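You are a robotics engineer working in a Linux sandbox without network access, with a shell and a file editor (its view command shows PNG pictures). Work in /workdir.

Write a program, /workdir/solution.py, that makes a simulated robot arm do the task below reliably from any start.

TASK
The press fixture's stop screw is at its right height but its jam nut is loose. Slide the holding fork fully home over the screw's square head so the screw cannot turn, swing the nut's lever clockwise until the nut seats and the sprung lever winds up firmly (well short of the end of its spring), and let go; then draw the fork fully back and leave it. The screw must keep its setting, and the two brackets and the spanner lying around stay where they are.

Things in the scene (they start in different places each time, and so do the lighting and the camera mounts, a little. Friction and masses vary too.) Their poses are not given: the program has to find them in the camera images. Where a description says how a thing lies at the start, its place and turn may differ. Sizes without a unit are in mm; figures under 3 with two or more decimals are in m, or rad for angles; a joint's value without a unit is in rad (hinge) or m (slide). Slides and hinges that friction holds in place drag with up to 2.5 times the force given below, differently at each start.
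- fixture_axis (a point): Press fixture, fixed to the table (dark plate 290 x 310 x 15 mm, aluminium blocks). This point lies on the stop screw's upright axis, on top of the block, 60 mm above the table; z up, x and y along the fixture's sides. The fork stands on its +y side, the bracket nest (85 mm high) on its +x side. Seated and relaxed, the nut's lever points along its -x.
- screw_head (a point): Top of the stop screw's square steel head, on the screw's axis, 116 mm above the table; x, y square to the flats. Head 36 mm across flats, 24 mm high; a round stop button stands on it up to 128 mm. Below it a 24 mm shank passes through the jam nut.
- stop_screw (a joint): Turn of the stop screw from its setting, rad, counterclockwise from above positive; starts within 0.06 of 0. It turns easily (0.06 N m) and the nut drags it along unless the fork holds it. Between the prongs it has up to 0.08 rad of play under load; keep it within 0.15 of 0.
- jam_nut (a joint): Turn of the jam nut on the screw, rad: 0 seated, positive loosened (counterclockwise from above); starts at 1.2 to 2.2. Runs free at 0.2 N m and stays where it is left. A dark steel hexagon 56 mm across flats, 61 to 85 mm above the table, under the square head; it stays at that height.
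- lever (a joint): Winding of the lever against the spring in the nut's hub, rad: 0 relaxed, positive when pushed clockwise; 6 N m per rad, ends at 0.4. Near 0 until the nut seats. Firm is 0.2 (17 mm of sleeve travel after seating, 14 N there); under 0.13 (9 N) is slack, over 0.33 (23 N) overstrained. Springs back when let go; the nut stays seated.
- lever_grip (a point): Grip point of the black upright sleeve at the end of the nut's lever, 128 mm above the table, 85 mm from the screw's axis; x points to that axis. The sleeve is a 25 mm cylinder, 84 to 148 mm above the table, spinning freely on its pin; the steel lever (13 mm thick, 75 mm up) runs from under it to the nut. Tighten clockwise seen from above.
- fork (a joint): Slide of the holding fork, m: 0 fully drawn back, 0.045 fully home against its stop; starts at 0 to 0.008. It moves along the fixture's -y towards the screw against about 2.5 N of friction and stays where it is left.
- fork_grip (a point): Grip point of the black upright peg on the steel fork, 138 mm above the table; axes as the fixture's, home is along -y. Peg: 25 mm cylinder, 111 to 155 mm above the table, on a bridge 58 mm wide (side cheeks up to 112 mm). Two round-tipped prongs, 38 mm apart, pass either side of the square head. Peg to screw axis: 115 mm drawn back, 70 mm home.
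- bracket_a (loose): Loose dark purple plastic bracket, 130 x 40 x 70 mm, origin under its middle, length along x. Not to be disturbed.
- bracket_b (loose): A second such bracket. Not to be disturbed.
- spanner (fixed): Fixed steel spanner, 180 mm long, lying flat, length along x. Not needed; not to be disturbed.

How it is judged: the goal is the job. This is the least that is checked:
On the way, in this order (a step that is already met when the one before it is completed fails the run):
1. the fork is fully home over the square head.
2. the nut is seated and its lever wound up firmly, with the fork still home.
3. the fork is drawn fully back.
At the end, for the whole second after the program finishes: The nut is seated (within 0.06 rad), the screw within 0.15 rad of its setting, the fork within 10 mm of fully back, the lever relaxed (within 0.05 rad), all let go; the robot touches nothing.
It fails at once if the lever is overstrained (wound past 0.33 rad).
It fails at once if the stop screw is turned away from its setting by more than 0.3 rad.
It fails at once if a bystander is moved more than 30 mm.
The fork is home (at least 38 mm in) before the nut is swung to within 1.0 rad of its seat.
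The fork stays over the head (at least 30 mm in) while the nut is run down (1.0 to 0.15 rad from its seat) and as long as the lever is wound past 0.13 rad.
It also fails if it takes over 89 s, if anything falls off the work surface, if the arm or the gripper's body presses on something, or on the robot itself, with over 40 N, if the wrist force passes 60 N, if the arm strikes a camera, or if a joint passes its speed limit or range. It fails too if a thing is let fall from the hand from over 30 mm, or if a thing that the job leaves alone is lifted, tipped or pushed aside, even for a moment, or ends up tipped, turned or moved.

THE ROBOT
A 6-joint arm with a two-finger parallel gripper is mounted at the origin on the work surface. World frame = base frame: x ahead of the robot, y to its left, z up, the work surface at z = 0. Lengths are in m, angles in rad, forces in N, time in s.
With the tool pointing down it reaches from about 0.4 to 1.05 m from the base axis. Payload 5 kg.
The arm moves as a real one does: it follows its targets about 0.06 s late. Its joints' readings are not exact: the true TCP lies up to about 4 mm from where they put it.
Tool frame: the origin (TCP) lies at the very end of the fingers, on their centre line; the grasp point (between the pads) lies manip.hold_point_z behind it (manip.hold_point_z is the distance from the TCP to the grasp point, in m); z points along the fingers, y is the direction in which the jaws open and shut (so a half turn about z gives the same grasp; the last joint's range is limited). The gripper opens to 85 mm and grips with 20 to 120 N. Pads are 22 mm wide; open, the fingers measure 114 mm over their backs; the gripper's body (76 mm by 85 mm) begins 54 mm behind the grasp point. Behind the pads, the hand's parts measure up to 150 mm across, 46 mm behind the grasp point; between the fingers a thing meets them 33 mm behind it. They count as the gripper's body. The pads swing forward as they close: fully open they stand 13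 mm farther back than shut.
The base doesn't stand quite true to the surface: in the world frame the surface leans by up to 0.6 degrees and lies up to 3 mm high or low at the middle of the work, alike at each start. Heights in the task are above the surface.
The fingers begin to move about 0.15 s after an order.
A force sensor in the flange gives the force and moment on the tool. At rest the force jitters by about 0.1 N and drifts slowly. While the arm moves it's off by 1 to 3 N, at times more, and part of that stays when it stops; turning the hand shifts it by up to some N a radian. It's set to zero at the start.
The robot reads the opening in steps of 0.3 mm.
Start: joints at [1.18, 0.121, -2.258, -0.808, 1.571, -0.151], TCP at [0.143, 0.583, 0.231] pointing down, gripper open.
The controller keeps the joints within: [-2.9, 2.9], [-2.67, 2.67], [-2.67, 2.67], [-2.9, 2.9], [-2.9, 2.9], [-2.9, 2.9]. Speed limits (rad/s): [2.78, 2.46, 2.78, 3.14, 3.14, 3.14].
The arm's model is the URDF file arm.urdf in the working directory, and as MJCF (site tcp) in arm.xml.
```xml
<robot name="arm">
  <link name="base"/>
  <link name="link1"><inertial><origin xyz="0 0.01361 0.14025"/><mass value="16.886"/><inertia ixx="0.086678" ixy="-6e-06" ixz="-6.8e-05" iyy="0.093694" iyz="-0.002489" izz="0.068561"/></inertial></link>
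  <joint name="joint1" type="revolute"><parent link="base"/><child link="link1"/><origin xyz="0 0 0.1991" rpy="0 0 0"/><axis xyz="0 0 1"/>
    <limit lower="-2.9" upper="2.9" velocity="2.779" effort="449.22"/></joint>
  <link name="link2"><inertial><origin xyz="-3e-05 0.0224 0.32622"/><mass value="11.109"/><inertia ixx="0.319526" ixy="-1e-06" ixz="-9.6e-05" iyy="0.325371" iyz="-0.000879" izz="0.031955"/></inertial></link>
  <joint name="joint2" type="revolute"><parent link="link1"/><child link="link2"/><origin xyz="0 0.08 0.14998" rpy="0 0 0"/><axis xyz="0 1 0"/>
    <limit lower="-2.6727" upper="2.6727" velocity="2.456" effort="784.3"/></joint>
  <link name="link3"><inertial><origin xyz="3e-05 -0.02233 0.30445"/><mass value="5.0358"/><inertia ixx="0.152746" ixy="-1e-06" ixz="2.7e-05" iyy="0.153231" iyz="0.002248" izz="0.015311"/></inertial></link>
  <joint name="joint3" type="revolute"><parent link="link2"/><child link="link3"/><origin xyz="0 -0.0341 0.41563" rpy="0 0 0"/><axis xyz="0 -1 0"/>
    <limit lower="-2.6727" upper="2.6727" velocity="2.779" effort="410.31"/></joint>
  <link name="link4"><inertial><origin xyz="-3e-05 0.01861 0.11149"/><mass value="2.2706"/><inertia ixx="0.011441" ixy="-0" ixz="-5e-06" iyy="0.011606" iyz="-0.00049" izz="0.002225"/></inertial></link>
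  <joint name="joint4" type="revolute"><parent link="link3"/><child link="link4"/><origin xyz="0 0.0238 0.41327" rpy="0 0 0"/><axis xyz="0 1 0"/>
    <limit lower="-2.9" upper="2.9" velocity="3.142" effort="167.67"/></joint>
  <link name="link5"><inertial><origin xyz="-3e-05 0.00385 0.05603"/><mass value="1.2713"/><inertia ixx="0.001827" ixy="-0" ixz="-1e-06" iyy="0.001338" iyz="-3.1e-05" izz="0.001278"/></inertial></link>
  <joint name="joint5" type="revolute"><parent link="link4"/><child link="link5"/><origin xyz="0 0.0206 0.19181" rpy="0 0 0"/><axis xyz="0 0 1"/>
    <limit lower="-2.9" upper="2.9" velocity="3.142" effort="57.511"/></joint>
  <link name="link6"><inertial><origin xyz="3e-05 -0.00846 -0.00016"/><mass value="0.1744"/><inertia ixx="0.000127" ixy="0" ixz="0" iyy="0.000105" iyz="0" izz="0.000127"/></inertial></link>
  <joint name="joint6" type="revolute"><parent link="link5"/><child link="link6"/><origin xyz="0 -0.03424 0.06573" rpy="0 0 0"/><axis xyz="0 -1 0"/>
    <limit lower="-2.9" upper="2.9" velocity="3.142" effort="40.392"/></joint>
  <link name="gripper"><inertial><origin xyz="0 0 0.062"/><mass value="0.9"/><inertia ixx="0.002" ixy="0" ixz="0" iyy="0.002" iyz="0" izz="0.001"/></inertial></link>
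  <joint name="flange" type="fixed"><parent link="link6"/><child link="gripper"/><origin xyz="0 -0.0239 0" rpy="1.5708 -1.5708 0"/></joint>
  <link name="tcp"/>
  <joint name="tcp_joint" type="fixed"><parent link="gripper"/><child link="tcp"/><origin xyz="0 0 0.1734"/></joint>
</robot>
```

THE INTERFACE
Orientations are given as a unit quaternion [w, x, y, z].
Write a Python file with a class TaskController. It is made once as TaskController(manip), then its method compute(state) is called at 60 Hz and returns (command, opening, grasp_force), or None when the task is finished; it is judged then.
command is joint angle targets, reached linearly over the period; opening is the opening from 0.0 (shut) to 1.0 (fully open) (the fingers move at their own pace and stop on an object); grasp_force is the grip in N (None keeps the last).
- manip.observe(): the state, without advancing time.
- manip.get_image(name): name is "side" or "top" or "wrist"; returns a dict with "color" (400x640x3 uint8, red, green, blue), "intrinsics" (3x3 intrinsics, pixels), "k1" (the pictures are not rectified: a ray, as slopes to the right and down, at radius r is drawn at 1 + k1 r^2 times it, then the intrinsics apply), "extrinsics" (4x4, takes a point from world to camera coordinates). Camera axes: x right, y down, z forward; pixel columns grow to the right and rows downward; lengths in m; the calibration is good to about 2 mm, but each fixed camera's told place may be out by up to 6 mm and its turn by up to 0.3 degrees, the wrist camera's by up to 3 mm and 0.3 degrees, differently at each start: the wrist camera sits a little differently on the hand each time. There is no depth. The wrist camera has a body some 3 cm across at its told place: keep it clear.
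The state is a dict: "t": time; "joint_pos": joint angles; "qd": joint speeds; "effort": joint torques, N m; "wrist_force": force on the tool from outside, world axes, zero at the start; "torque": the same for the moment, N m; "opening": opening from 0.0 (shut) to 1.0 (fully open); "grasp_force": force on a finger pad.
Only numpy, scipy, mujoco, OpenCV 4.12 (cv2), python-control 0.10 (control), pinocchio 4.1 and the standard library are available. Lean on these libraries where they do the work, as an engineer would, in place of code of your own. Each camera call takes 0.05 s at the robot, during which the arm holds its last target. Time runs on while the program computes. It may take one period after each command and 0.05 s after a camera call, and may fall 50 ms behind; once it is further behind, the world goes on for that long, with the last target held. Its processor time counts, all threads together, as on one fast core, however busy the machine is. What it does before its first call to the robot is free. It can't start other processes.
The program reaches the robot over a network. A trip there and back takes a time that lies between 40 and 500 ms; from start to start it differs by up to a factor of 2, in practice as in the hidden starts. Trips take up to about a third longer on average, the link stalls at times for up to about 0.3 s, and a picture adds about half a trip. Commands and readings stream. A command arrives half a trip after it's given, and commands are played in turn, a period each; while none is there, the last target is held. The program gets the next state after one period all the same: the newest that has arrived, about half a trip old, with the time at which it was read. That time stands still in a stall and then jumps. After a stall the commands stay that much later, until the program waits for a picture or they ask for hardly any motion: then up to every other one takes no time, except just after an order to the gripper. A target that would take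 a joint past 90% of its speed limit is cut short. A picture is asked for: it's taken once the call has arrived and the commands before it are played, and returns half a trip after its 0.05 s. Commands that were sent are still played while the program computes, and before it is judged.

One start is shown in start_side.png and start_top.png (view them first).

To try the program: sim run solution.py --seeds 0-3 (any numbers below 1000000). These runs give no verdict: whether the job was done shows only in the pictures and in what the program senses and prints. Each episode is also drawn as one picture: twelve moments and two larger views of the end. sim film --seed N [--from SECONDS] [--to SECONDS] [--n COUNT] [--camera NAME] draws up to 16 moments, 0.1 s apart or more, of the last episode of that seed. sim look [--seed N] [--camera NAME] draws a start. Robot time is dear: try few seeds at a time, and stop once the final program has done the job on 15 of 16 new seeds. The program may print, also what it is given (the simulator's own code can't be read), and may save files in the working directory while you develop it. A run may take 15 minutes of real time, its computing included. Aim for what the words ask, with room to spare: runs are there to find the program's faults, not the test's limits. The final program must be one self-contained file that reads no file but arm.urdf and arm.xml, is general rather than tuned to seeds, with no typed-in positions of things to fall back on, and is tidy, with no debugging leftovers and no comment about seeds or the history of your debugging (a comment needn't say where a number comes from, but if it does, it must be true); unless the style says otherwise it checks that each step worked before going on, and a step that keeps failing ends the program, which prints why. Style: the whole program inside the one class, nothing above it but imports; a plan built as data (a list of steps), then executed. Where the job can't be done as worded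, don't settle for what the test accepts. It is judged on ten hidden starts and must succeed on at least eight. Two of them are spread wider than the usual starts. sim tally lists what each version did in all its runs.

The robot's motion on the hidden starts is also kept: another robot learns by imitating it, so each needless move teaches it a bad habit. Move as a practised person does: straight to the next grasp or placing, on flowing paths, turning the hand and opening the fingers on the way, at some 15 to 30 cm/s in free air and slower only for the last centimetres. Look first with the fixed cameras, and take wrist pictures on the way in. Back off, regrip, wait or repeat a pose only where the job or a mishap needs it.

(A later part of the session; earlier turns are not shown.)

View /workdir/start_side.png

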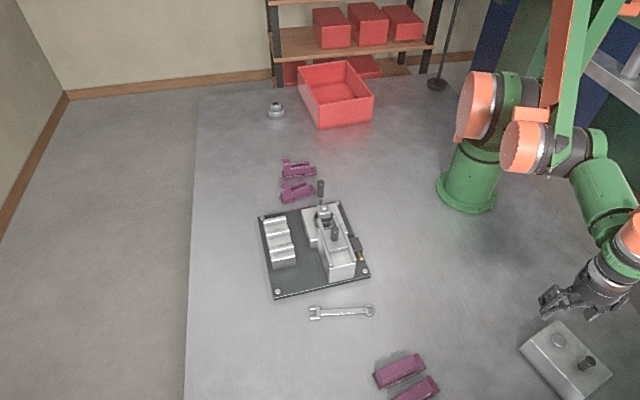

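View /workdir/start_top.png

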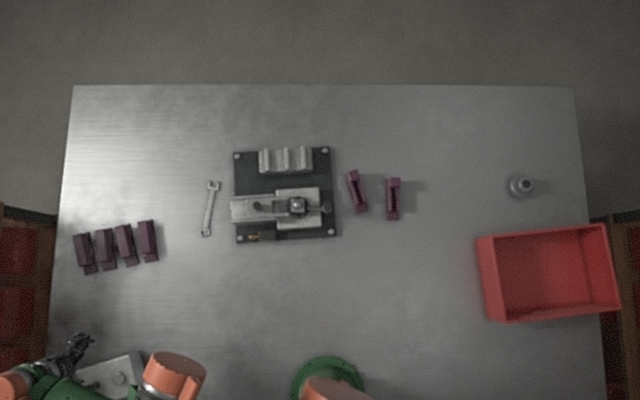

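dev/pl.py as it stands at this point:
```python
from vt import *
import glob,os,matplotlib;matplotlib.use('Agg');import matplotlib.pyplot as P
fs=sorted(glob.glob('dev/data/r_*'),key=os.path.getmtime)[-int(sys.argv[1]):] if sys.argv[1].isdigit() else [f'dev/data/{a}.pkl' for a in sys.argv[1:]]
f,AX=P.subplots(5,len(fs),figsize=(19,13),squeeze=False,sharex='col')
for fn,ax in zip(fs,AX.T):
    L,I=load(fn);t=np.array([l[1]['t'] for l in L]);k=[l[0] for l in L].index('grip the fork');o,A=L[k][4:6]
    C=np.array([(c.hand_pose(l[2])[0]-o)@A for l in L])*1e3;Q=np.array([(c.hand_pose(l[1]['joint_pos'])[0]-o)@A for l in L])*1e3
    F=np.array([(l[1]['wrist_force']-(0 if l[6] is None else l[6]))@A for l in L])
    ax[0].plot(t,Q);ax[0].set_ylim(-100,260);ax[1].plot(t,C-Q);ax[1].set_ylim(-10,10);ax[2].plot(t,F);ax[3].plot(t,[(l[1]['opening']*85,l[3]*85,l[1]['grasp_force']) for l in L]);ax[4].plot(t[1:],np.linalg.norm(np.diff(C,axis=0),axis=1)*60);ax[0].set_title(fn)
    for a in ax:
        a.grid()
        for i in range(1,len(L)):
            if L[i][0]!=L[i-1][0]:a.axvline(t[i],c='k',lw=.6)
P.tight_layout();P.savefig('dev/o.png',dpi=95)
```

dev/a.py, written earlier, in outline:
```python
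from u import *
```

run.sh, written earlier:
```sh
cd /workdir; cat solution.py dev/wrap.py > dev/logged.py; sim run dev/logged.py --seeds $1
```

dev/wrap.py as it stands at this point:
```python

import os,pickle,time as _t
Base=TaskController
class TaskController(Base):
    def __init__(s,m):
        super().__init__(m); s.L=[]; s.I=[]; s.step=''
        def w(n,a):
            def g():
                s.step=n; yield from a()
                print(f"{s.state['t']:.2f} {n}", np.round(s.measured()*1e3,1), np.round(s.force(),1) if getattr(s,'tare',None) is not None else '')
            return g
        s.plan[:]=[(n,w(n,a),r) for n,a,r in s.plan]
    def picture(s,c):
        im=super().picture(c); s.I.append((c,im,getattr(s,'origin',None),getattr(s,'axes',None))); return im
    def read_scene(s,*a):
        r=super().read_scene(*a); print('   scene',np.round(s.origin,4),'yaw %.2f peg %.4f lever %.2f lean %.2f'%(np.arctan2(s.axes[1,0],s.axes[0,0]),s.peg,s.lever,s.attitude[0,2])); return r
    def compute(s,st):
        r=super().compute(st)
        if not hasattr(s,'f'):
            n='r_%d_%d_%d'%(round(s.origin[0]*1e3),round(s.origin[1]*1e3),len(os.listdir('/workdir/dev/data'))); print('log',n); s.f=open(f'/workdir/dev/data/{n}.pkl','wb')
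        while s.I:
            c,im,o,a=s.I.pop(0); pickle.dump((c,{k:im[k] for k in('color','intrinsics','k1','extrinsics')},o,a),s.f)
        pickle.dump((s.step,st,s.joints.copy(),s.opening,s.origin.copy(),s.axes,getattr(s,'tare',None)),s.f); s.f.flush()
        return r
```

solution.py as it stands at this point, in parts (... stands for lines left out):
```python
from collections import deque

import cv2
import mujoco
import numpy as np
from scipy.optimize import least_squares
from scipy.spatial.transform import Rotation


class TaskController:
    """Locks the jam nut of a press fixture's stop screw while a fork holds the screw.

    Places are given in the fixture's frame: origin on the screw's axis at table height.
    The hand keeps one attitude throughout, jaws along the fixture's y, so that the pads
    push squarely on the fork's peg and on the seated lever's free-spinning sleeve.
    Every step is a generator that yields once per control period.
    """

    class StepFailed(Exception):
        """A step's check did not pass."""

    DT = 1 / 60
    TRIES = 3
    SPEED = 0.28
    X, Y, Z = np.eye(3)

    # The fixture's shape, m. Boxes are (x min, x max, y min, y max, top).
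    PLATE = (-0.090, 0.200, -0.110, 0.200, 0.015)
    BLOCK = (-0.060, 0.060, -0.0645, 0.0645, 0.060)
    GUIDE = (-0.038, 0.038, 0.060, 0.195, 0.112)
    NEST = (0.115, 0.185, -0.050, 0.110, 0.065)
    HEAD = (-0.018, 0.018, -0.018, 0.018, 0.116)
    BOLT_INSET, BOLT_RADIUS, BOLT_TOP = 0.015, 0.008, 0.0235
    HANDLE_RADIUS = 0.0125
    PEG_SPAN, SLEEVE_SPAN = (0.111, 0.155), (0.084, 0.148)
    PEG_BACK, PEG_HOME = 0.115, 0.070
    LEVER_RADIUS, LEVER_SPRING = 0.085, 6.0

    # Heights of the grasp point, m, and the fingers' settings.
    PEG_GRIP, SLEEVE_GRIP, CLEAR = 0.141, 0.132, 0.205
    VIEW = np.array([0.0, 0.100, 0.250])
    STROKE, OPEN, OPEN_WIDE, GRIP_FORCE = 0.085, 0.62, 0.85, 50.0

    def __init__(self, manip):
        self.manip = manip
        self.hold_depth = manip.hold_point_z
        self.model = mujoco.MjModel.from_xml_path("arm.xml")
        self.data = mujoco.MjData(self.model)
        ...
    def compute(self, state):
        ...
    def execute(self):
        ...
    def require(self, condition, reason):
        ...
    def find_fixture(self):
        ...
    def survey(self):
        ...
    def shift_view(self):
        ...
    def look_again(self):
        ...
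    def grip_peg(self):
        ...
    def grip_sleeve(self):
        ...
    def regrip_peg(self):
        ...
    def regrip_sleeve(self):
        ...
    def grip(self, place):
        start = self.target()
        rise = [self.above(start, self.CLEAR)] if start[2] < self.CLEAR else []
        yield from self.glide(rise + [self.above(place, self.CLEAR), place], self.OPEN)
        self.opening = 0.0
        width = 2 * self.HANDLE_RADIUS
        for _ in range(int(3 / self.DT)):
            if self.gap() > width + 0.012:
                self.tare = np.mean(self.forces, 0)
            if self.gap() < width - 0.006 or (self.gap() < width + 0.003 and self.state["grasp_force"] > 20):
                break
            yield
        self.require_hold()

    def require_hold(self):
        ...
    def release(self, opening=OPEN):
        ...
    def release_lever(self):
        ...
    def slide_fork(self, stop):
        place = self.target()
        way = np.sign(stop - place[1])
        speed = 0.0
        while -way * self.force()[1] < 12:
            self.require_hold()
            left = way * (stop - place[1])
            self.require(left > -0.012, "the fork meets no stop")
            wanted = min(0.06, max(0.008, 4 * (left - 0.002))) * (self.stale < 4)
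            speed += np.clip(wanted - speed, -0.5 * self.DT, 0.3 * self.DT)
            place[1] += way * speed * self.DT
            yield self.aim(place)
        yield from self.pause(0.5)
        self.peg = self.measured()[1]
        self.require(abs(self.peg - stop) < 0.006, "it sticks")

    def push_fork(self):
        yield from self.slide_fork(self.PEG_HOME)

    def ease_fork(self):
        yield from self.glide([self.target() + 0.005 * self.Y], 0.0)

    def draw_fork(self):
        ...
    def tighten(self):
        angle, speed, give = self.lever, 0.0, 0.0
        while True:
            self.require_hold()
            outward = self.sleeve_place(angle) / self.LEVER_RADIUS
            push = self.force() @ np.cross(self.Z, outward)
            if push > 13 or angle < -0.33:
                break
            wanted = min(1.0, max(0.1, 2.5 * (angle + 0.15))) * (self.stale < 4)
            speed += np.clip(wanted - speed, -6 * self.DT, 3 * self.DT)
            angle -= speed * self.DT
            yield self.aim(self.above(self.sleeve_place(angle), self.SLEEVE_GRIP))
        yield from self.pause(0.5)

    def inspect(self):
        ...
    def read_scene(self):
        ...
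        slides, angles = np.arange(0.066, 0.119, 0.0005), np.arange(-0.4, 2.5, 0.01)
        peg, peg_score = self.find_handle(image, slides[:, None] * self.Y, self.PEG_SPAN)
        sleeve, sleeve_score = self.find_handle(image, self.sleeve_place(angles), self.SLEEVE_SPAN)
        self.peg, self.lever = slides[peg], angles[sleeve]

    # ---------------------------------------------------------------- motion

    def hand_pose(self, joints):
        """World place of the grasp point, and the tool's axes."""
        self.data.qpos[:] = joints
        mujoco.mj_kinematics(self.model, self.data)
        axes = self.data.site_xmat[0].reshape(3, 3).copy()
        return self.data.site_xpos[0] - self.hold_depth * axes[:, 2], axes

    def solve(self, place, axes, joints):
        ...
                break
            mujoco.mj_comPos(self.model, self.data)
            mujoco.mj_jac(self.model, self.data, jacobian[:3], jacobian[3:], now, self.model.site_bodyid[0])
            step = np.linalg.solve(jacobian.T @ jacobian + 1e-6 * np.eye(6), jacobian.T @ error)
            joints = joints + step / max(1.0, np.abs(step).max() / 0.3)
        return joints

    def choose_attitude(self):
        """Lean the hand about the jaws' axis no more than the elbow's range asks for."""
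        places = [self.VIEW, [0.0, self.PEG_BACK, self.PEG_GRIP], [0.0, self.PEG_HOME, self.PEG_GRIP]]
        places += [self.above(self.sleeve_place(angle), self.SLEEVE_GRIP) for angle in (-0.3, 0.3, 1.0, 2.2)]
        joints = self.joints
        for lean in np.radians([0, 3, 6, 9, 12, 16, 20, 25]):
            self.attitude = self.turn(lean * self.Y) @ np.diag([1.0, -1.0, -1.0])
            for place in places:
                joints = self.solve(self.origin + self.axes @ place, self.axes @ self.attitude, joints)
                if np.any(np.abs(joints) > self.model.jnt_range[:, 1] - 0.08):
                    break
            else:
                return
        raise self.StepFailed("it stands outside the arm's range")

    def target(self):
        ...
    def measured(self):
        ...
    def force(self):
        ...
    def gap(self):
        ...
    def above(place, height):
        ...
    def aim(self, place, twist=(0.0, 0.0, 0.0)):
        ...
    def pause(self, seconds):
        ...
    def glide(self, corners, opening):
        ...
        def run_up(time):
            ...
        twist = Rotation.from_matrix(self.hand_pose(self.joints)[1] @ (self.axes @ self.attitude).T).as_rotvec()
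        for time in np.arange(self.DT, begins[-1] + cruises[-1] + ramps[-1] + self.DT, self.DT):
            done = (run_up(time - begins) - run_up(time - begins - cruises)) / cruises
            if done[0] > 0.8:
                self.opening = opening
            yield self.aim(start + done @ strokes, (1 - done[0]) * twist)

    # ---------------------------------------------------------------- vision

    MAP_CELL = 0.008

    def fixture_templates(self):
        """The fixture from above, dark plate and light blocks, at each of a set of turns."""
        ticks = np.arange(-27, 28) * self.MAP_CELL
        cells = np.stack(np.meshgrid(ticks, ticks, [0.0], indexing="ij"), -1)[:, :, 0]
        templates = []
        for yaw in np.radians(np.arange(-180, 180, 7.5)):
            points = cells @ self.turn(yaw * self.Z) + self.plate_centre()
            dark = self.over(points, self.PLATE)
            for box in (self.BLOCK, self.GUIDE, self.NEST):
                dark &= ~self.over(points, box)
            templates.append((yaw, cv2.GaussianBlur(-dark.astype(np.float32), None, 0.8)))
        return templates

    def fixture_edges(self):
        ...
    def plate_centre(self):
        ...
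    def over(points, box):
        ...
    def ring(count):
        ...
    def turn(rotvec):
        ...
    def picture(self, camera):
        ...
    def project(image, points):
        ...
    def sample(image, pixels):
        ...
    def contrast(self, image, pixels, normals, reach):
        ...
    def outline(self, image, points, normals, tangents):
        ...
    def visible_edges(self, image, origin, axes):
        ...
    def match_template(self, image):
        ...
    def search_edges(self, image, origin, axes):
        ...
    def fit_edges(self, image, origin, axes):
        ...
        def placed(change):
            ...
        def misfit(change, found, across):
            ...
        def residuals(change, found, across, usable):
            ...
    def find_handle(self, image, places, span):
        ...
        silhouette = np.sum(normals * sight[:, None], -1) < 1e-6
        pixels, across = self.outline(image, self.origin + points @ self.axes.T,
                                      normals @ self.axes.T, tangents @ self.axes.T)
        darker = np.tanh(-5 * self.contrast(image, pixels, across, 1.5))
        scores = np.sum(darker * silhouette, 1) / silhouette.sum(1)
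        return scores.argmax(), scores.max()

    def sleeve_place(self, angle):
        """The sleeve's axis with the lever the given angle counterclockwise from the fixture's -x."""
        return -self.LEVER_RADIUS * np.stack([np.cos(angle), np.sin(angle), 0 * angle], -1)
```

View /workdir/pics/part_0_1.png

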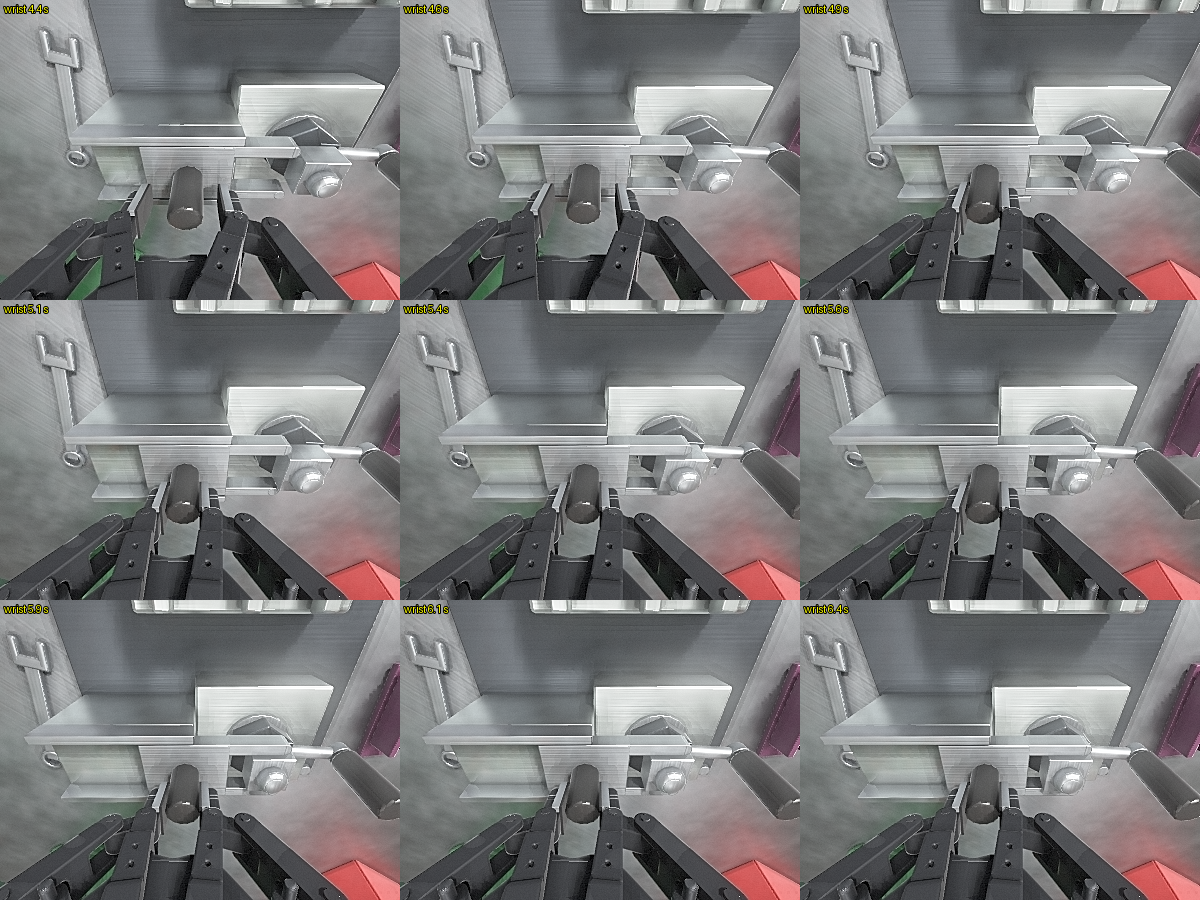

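```bash
cd /workdir; python3 - <<'E'
s=open('solution.py').read()
s=s.replace('0.85, 50.0','0.85, 20.0').replace('["grasp_force"] > 20','["grasp_force"] > 8')
s=s.replace('''            yield self.aim(place)
        yield from self.pause(0.5)
        self.peg = self.measured()[1]
''','''            place += self.give(self.Y)
            yield self.aim(place)
        self.peg = place[1] = self.measured()[1]
        self.aim(place)
        yield from self.pause(0.3)
''').replace('max(0.008, 4','max(0.006, 4')
s=s.replace('''    def push_fork(self):''','''    def give(self, free):
        """This period's small move that yields to the force across the free direction."""
        force = self.force()
        return np.clip(2e-4 * (force - (force @ free) * free), -0.005, 0.005) * self.DT * (self.stale < 4)

    def push_fork(self):''')
s=s.replace('''            yield self.aim(self.above(self.sleeve_place(angle), self.SLEEVE_GRIP))''','''            give += self.give(np.cross(self.Z, outward))
            yield self.aim(self.above(self.sleeve_place(angle), self.SLEEVE_GRIP) + give)''')
open('solution.py','w').write(s)
E
sh dev/run.sh 1; python3 dev/pl.py 1
```

View /workdir/dev/o.png

```text
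seed 1: stopped at 19.52 s: the force at the wrist passed 60 N (19.52 s)
  peaks (forces smoothed over 0.04 s; joint_speed as a share of its limit): {'wrist_N': 60.77, 'joint_speed': 0.26}
  printed:
    log r_514_47_30
    0.13 find the fixture [ 86.5 646.1 249.6] 
       scene [ 0.5156  0.035  -0.    ] yaw 0.74 peg 0.1085 lever 1.49 lean -0.28
    2.97 look from the wrist [  7.5 110.6 249.7] 
    4.78 grip the fork [  0.8 108.  143.3] [ 0.3 -0.7  4.5]
    7.08 slide the fork home [  1.1  68.9 143.3] [-21.6  26.9  32.4]
    7.42 let the fork go [  1.   68.7 143.4] [0.1 0.1 0.3]
    9.94 grip the lever [ -5.9 -85.9 135.5] [0.4 2.5 0.9]
    14.52 seat the nut [-81.5  22.7 135.6] [ -3.7 -13.6  -0.7]
    14.98 let the lever go [-81.3  23.9 134.9] [ 0.9 -1.3 -1.7]
    17.30 grip the fork again [  1.5  68.  144.5] [-1.2  8.1  5.5]
seed 1 drawn, picture: /workdir/pics/film_8_1.png
1 run
```

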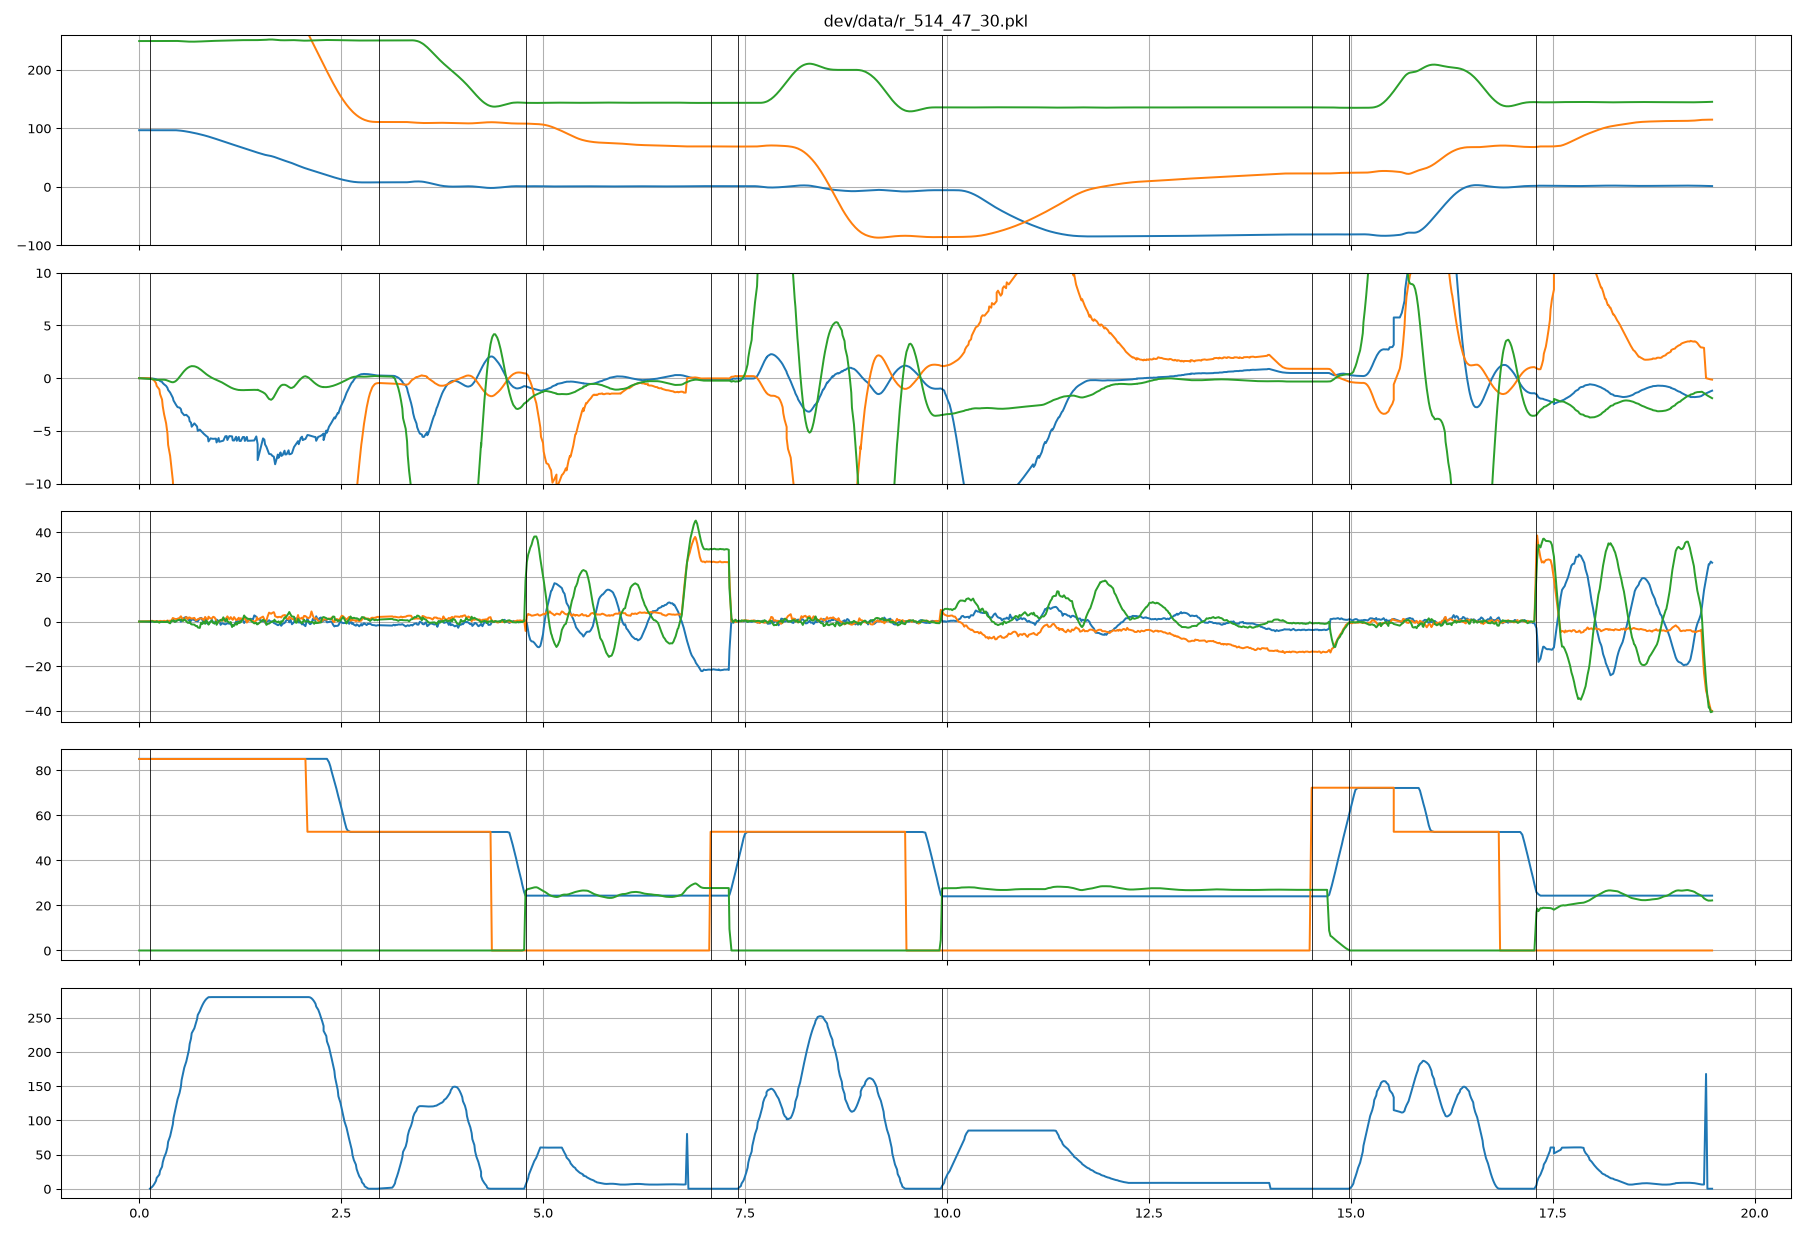

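```bash
cd /workdir; python3 - <<'E'
s=open('solution.py').read()
vision=s[s.index('    # ---------------------------------------------------------------- vision'):].replace('    MAP_CELL = 0.008\n\n','')
vision=vision[:vision.index('\n    def sleeve_place')]
kin=s[s.index('    def hand_pose'):s.index('    def choose_attitude')]
head='''from collections import deque

import cv2
import mujoco
import numpy as np
from scipy.ndimage import uniform_filter1d
from scipy.optimize import least_squares
from scipy.spatial.transform import Rotation


class TaskController:
    """Locks the jam nut of a press fixture's stop screw while a fork holds the screw.

    Places are in the fixture's frame, whose origin is on the screw's axis at table height.
    The fork and the lever are rigidly guided and the arm is stiff, so the fingers hold each
    handle loosely: one pad pushes it, and the guide is left to steer it.
    Every step is a generator that yields once per control period.
    """

    class StepFailed(Exception):
        """A step's check did not pass."""

    DT = 1 / 60
    TRIES = 3
    X, Y, Z = np.eye(3)

'''+s[s.index("    # The fixture's shape"):s.index("    # Heights of the grasp")]+'''    # The lever's angle from the fixture's -x, rad. Wound firm, it includes the screw's play.
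    LOOSE_ANGLES, ALL_ANGLES = (1.0, 2.4), (-0.2, 2.4)
    FIRM_ANGLE, FIRM_ANGLES = -0.28, (-0.35, -0.21)
    FIRM_WINDING = 0.205

    # Places and heights of the grasp point, m.
    FIRST_VIEW, FULL_VIEW = (0.0, 0.100, 0.250), (-0.060, 0.020, 0.260)
    PEG_GRIP, SLEEVE_GRIP, CLEAR = 0.142, 0.135, 0.205

    # Gaps between the pads, m.
    FULL_GAP, WIDE_GAP, OPEN_GAP, HOLD_GAP = 0.085, 0.078, 0.056, 0.029

    SPEED, SLIDE_SPEED, CREEP_SPEED = 0.28, 0.06, 0.004  # m/s
    STOP_FORCE, JAM_FORCE = 9.5, 22.0  # N
    RING_PERIOD = 0.6  # s, of the shoulder joint
    MAP_CELL = 0.008  # m, of the table map in which the fixture is sought

    def __init__(self, manip):
        self.manip = manip
        self.model = mujoco.MjModel.from_xml_path("arm.xml")
        self.data = mujoco.MjData(self.model)
        self.edges = self.fixture_edges()
        self.templates = self.fixture_templates()
        self.hold_depth = manip.hold_point_z

        self.state = self.joints = None
        self.gap_order = self.FULL_GAP
        self.forces = deque(maxlen=12)
        self.tare = np.zeros(3)
        self.stale = 0  # periods since a new state came
        self.lean = 0.0  # of the hand about the jaws' axis
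        self.origin = self.axes = None  # the fixture's pose in the world
        self.peg = self.lever = None  # the peg's y and the lever's angle
        self.lever_range = self.LOOSE_ANGLES

        # Each step: its name, its action, and what is done before the action is tried again.
        self.plan = [
            ("find the fixture", self.find_fixture, []),
            ("find the handles", self.survey, [self.change_view]),
            ("take the fork", self.take_peg, [self.look_again]),
            ("slide the fork home", self.push_fork, [self.look_again, self.take_peg]),
            ("let the fork go", self.release_peg, []),
            ("take the lever", self.take_sleeve, [self.look_again]),
            ("seat the nut", self.tighten, [self.look_again, self.take_sleeve]),
            ("let the lever go", self.release_sleeve, []),
            ("take the fork again", self.take_peg, [self.look_again]),
            ("draw the fork back", self.draw_fork, [self.look_again, self.take_peg]),
            ("leave the fork", self.release_peg, []),
            ("lift the hand clear", self.withdraw, []),
        ]
        self.view = np.array(self.FIRST_VIEW)
        self.periods = self.execute()

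    def compute(self, state):
        if self.state is None:
            self.joints = np.array(state["joint_pos"])
        if self.state is None or state["t"] > self.state["t"]:
            self.stale = 0
            self.forces.append(np.array(state["wrist_force"]))
        else:
            self.stale += 1
        self.state = state
        for _ in self.periods:
            return self.joints.copy(), self.gap_order / self.FULL_GAP, 20.0
        return None

    def execute(self):
        for name, action, remedies in self.plan:
            for attempt in range(self.TRIES):
                try:
                    for move in (remedies if attempt else []) + [action]:
                        yield from move()
                    break
                except self.StepFailed as reason:
                    print(f"Could not {name}: {reason}.")
            else:
                print(f"Stopping: '{name}' failed {self.TRIES} times.")
                return
        print("Done: the nut is seated and the fork drawn back.")

    def require(self, condition, reason):
        if not condition:
            raise self.StepFailed(reason)

    # ----------------------------------------------------------------- steps

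    def find_fixture(self):
        image = self.picture("top")
        origin, axes, score = self.match_template(image)
        self.require(score > 0.3, "nothing on the table looks like it")
        self.origin, self.axes = self.search_edges(image, origin, axes)
        yield

    def survey(self):
        """Move to the viewing place and measure the fixture and both handles from the wrist."""
        self.choose_lean([(self.view, 0.0)] + self.fork_poses())
        yield from self.glide(self.way_up() + [self.view])
        yield from self.wait_until(lambda: self.lag() < 0.006, "the arm does not arrive")
        self.read_scene(self.picture("wrist"))

    def change_view(self):
        self.view = np.array(self.FULL_VIEW)
        yield

    def look_again(self):
        yield from self.release_sleeve()
        yield from self.change_view()
        yield from self.survey()

    def take_peg(self):
        self.choose_lean(self.fork_poses())
        off_stops = np.clip(self.peg, self.PEG_HOME + 0.002, self.PEG_BACK - 0.004)
        yield from self.take(np.array([0.0, off_stops, self.PEG_GRIP]), 0.0)

    def take_sleeve(self):
        self.require(self.peg < self.PEG_HOME + 0.005, "the fork is no longer home")
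        self.choose_lean([self.lever_pose(angle) for angle in np.linspace(self.lever, self.FIRM_ANGLE, 6)])
        yield from self.take(*self.lever_pose(self.lever))

    def take(self, place, yaw):
        """Come down astride a handle and close the fingers loosely round it."""
        self.tare = np.mean(self.forces, 0)
        for _ in self.glide(self.way_up() + [self.above(place, self.CLEAR), place], yaw):
            if self.force()[2] > 12:
                self.joints = np.array(self.state["joint_pos"])
                raise self.StepFailed("the fingers landed on something")
            if np.linalg.norm(self.target() - place) < 0.008:
                self.gap_order = self.HOLD_GAP
            yield
        self.tare = np.mean(self.forces, 0)
        yield from self.wait_until(lambda: self.gap() < self.HOLD_GAP + 0.008 and self.lag() < 0.008,
                                   "the fingers do not close round the handle")

    def push_fork(self):
        yield from self.slide_fork(self.PEG_HOME, -1, doubt=0.0035)

    def draw_fork(self):
        yield from self.slide_fork(self.PEG_BACK, 1, doubt=0.0015)

    def slide_fork(self, stop, way, doubt):
        """Slide the fork until its stop is felt, creeping over the stretch where the stop may be."""
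        place, speed = self.target(), 0.0
        while True:
            left = way * (stop - place[1]) + self.HOLD_GAP / 2 - self.HANDLE_RADIUS
            if -way * self.force()[1] > (self.STOP_FORCE if left < 0.008 else self.JAM_FORCE):
                break
            self.require(left > -0.009, "no stop is felt")
            braking = np.sqrt(2 * 0.1 * max(left - doubt, 0.0))
            speed = self.pace(speed, np.clip(braking, self.CREEP_SPEED, self.SLIDE_SPEED), 0.2)
            place[1] += way * speed * self.DT
            yield self.aim(place)
        felt = self.measured()[1] - way * (self.gap() / 2 - self.HANDLE_RADIUS)
        place[1] = self.measured()[1] - way * 0.0005
        yield self.aim(place)
        self.require(abs(felt - stop) < 0.006, f"it stops {1e3 * abs(felt - stop):.0f} mm from where it should")
        # Touch tells the fixture's y better than the camera does.
        self.origin = self.origin + (felt - stop) * self.axes[:, 1]
        self.peg = stop

    def tighten(self):
        """Swing the lever clockwise until the force on the sleeve shows it wound firm."""
        angle, goal, speed = self.lever, self.FIRM_ANGLE, 0.0
        while True:
            felt, winding = self.feel_lever()
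            self.require(winding < 0.29, f"the lever resists too hard at {felt:.2f} rad")
            if felt < -0.12 and winding > 0.11:
                goal += 0.2 * (np.clip(felt + winding - self.FIRM_WINDING, *self.FIRM_ANGLES) - goal)
            left = angle + self.lever_slack() - goal
            if left <= 0:
                break
            speed = self.pace(speed, np.clip(3.5 * left, 0.1, 1.3), 3.0)
            angle -= speed * self.DT
            yield self.aim(*self.lever_pose(angle))
        yield from self.wait_until(lambda: self.feel_lever()[1] > 0.17, "the lever does not wind up firmly")

    def release_peg(self):
        self.gap_order = self.OPEN_GAP
        yield from self.wait_until(lambda: self.gap() > self.HOLD_GAP + 0.005, "the fingers do not open")

    def release_sleeve(self):
        """Open wide: the lever unwinds against the retreating pad."""
        self.gap_order = self.WIDE_GAP
        yield from self.wait_until(lambda: self.gap() > self.WIDE_GAP - 0.018, "the fingers do not open")

    def withdraw(self):
        yield from self.glide([self.above(self.target(), self.CLEAR)])
        yield from self.wait_until(lambda: self.lag() < 0.008, "the arm does not arrive")

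    # -------------------------------------------------- geometry and sensing

    def sleeve_place(self, angle):
        """The sleeve's axis with the lever the given angle counterclockwise from the fixture's -x."""
        return -self.LEVER_RADIUS * np.stack([np.cos(angle), np.sin(angle), 0 * angle], -1)

    def lever_pose(self, angle):
        """The hand's place and yaw on the sleeve: turned just enough for a pad to push it along."""
        loose = max(angle, 0.0)
        return self.above(self.sleeve_place(angle), self.SLEEVE_GRIP), loose**2 / (loose + 0.9)

    def fork_poses(self):
        return [(np.array([0.0, y, self.PEG_GRIP]), 0.0) for y in (self.PEG_BACK, self.PEG_HOME)]

    def lever_slack(self):
        """The angle by which the pushed sleeve trails the middle of the jaws."""
        return (self.gap() / 2 - self.HANDLE_RADIUS) / self.LEVER_RADIUS

    def feel_lever(self):
        """The lever's angle, and its winding as told by the force on the sleeve."""
        x, y, _ = self.measured()
        angle = np.arctan2(-y, -x) + self.lever_slack()
        return angle, np.cross(self.sleeve_place(angle), self.force())[2] / self.LEVER_SPRING

    def target(self):
        return (self.hand_pose(self.joints)[0] - self.origin) @ self.axes

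    def measured(self):
        return (self.hand_pose(self.state["joint_pos"])[0] - self.origin) @ self.axes

    def lag(self):
        return np.linalg.norm(self.target() - self.measured())

    def force(self):
        return ((self.forces[-1] + self.forces[-2]) / 2 - self.tare) @ self.axes

    def gap(self):
        return self.state["opening"] * self.FULL_GAP

    @staticmethod
    def above(place, height):
        return np.array([place[0], place[1], height])

    # ---------------------------------------------------------------- motion

'''+kin+'''    def joints_for(self, place, attitude, joints):
        return self.solve(self.origin + self.axes @ place, self.axes @ attitude, joints)

    def attitude(self, yaw):
        """The tool's axes: fingers down but for the lean, jaws along the fixture's y at no yaw."""
        return self.turn(yaw * self.Z) @ self.turn(self.lean * self.Y) @ np.diag([1.0, -1.0, -1.0])

    def choose_lean(self, poses):
        """Lean the hand no more than it takes to keep the joints in range at each place and yaw."""
        joints = self.joints
        for self.lean in np.radians(np.arange(0, 31, 3)):
            for place, yaw in poses[::-1]:
                joints = self.joints_for(place, self.attitude(yaw), joints)
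                if np.any(np.abs(joints) > self.model.jnt_range[:, 1] - 0.045):
                    break
            else:
                return
        raise self.StepFailed("it lies outside the arm's range")

    def aim(self, place, yaw=0.0):
        self.joints = self.joints_for(place, self.attitude(yaw), self.joints)

    def pace(self, speed, wanted, acceleration):
        """The next speed of a move that watches the force; it halts while the link is stalled."""
        return 0.0 if self.stale > 4 else min(wanted, speed + acceleration * self.DT)

    def wait_until(self, condition, reason):
        for _ in range(round(2.0 / self.DT)):
            if condition():
                return
            yield
        raise self.StepFailed(reason)

    def way_up(self):
        """The corner that lifts the fingers over the handles, if they are not there yet."""
        place = self.target()
        return [self.above(place, self.CLEAR)] if place[2] < self.CLEAR else []

    def glide(self, corners, yaw=0.0):
        """Flow past the corners to the last one, turning the hand and setting the fingers on the way.

        The straight strokes are averaged over one period of the shoulder's ringing, which
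        rounds the corners and keeps the arm from overshooting.
        """
        times, places = [self.RING_PERIOD / 2 + 0.05], [self.target()]
        for corner, following in zip(corners, corners[1:] + corners[-1:]):
            stroke, onward = corner - places[-1], following - corner
            bend = np.arctan2(np.linalg.norm(np.cross(stroke, onward)), stroke @ onward + 1e-9)
            arrival = times[-1] + np.linalg.norm(stroke) / self.SPEED
            times += [arrival, arrival + 0.13 * bend]
            places += [corner, corner]
        clock = np.arange(0.0, times[-1] + times[0] + self.DT, self.DT)
        path = np.array([np.interp(clock, times, column) for column in np.transpose(places)]
                        + [np.interp(clock, [times[0], times[-1]], [1.0, 0.0])]).T
        for window in (self.RING_PERIOD, 0.08):
            path = uniform_filter1d(path, round(window / self.DT), axis=0, mode="nearest")

        attitude = self.attitude(yaw)
        twist = Rotation.from_matrix(self.axes.T @ self.hand_pose(self.joints)[1] @ attitude.T).as_rotvec()
        for *place, unturned in path:
            if unturned < 0.6:
                self.gap_order = min(self.gap_order, self.OPEN_GAP)
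            self.joints = self.joints_for(place, self.turn(unturned * twist) @ attitude, self.joints)
            yield

'''
vision=vision.replace('''    def fixture_templates''','''    def read_scene(self, image):
        """Update the fixture's pose, the peg's place and the lever's angle from a wrist picture."""
        origin, axes, share = self.fit_edges(image, *self.search_edges(image, self.origin, self.axes))
        self.require(share > 0.45, "the fixture's edges do not fit the wrist picture")
        self.origin, self.axes = origin, axes
        slides = np.arange(self.PEG_HOME - 0.003, self.PEG_BACK + 0.003, 0.0005)
        angles = np.arange(*self.lever_range, 0.01)
        peg, peg_score = self.find_handle(image, slides[:, None] * self.Y, self.PEG_SPAN)
        sleeve, sleeve_score = self.find_handle(image, self.sleeve_place(angles), self.SLEEVE_SPAN)
        self.require(peg_score > 0.3, "the fork's peg is not to be seen")
        self.require(sleeve_score > 0.3, "the lever's sleeve is not to be seen")
        self.peg, self.lever = slides[peg], angles[sleeve]

    def fixture_templates''')
open('solution.py','w').write(head+vision)
w=open('dev/wrap.py').read().replace('s.attitude[0,2]','s.lean').replace("s.step=n; yield from a()","s.step=n; o=s.origin; yield from a()\n                if 'fork home' in n or 'fork back' in n: print('   stop off by %.1f mm'%((s.origin-o)@s.axes[:,1]*1e3))\n                if 'seat' in n: print('   lever',np.round(s.feel_lever(),3))\n                if not('seat' in n or 'home' in n or 'back' in n): return")
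open('dev/wrap.py','w').write(w)
E
sed -i 's/grip the fork/take the fork/' dev/pl.py; sh dev/run.sh 0-1; python3 dev/pl.py 2
```

View /workdir/dev/o.png

```text
seed 0: stopped at 0.18 s: the program stopped with an error, or used up its computing time (0.18 s)
  peaks (forces smoothed over 0.04 s; joint_speed as a share of its limit): {'wrist_N': 0.02, 'joint_speed': 0.0}
  printed:
    Traceback (most recent call last):
      File "/workdir/dev/logged.py", line 571, in compute
        pickle.dump((s.step,st,s.joints.copy(),s.opening,s.origin.copy(),s.axes,getattr(s,'tare',None)),s.f); s.f.flush()
                                               ^^^^^^^^^
    AttributeError: 'TaskController' object has no attribute 'opening'
    log r_507_-49_31
seed 1: stopped at 0.14 s: the program stopped with an error, or used up its computing time (0.14 s)
  peaks (forces smoothed over 0.04 s; joint_speed as a share of its limit): {'wrist_N': 0.02, 'joint_speed': 0.0}
  printed:
    Traceback (most recent call last):
      File "/workdir/dev/logged.py", line 571, in compute
        pickle.dump((s.step,st,s.joints.copy(),s.opening,s.origin.copy(),s.axes,getattr(s,'tare',None)),s.f); s.f.flush()
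                                               ^^^^^^^^^
    AttributeError: 'TaskController' object has no attribute 'opening'
    log r_514_47_32
2 run
Traceback (most recent call last):
  File "/workdir/dev/pl.py", line 6, in <module>
    L,I=load(fn);t=np.array([l[1]['t'] for l in L]);k=[l[0] for l in L].index('take the fork');o,A=L[k][4:6]
    ^^^
ValueError: too many values to unpack (expected 2)
```

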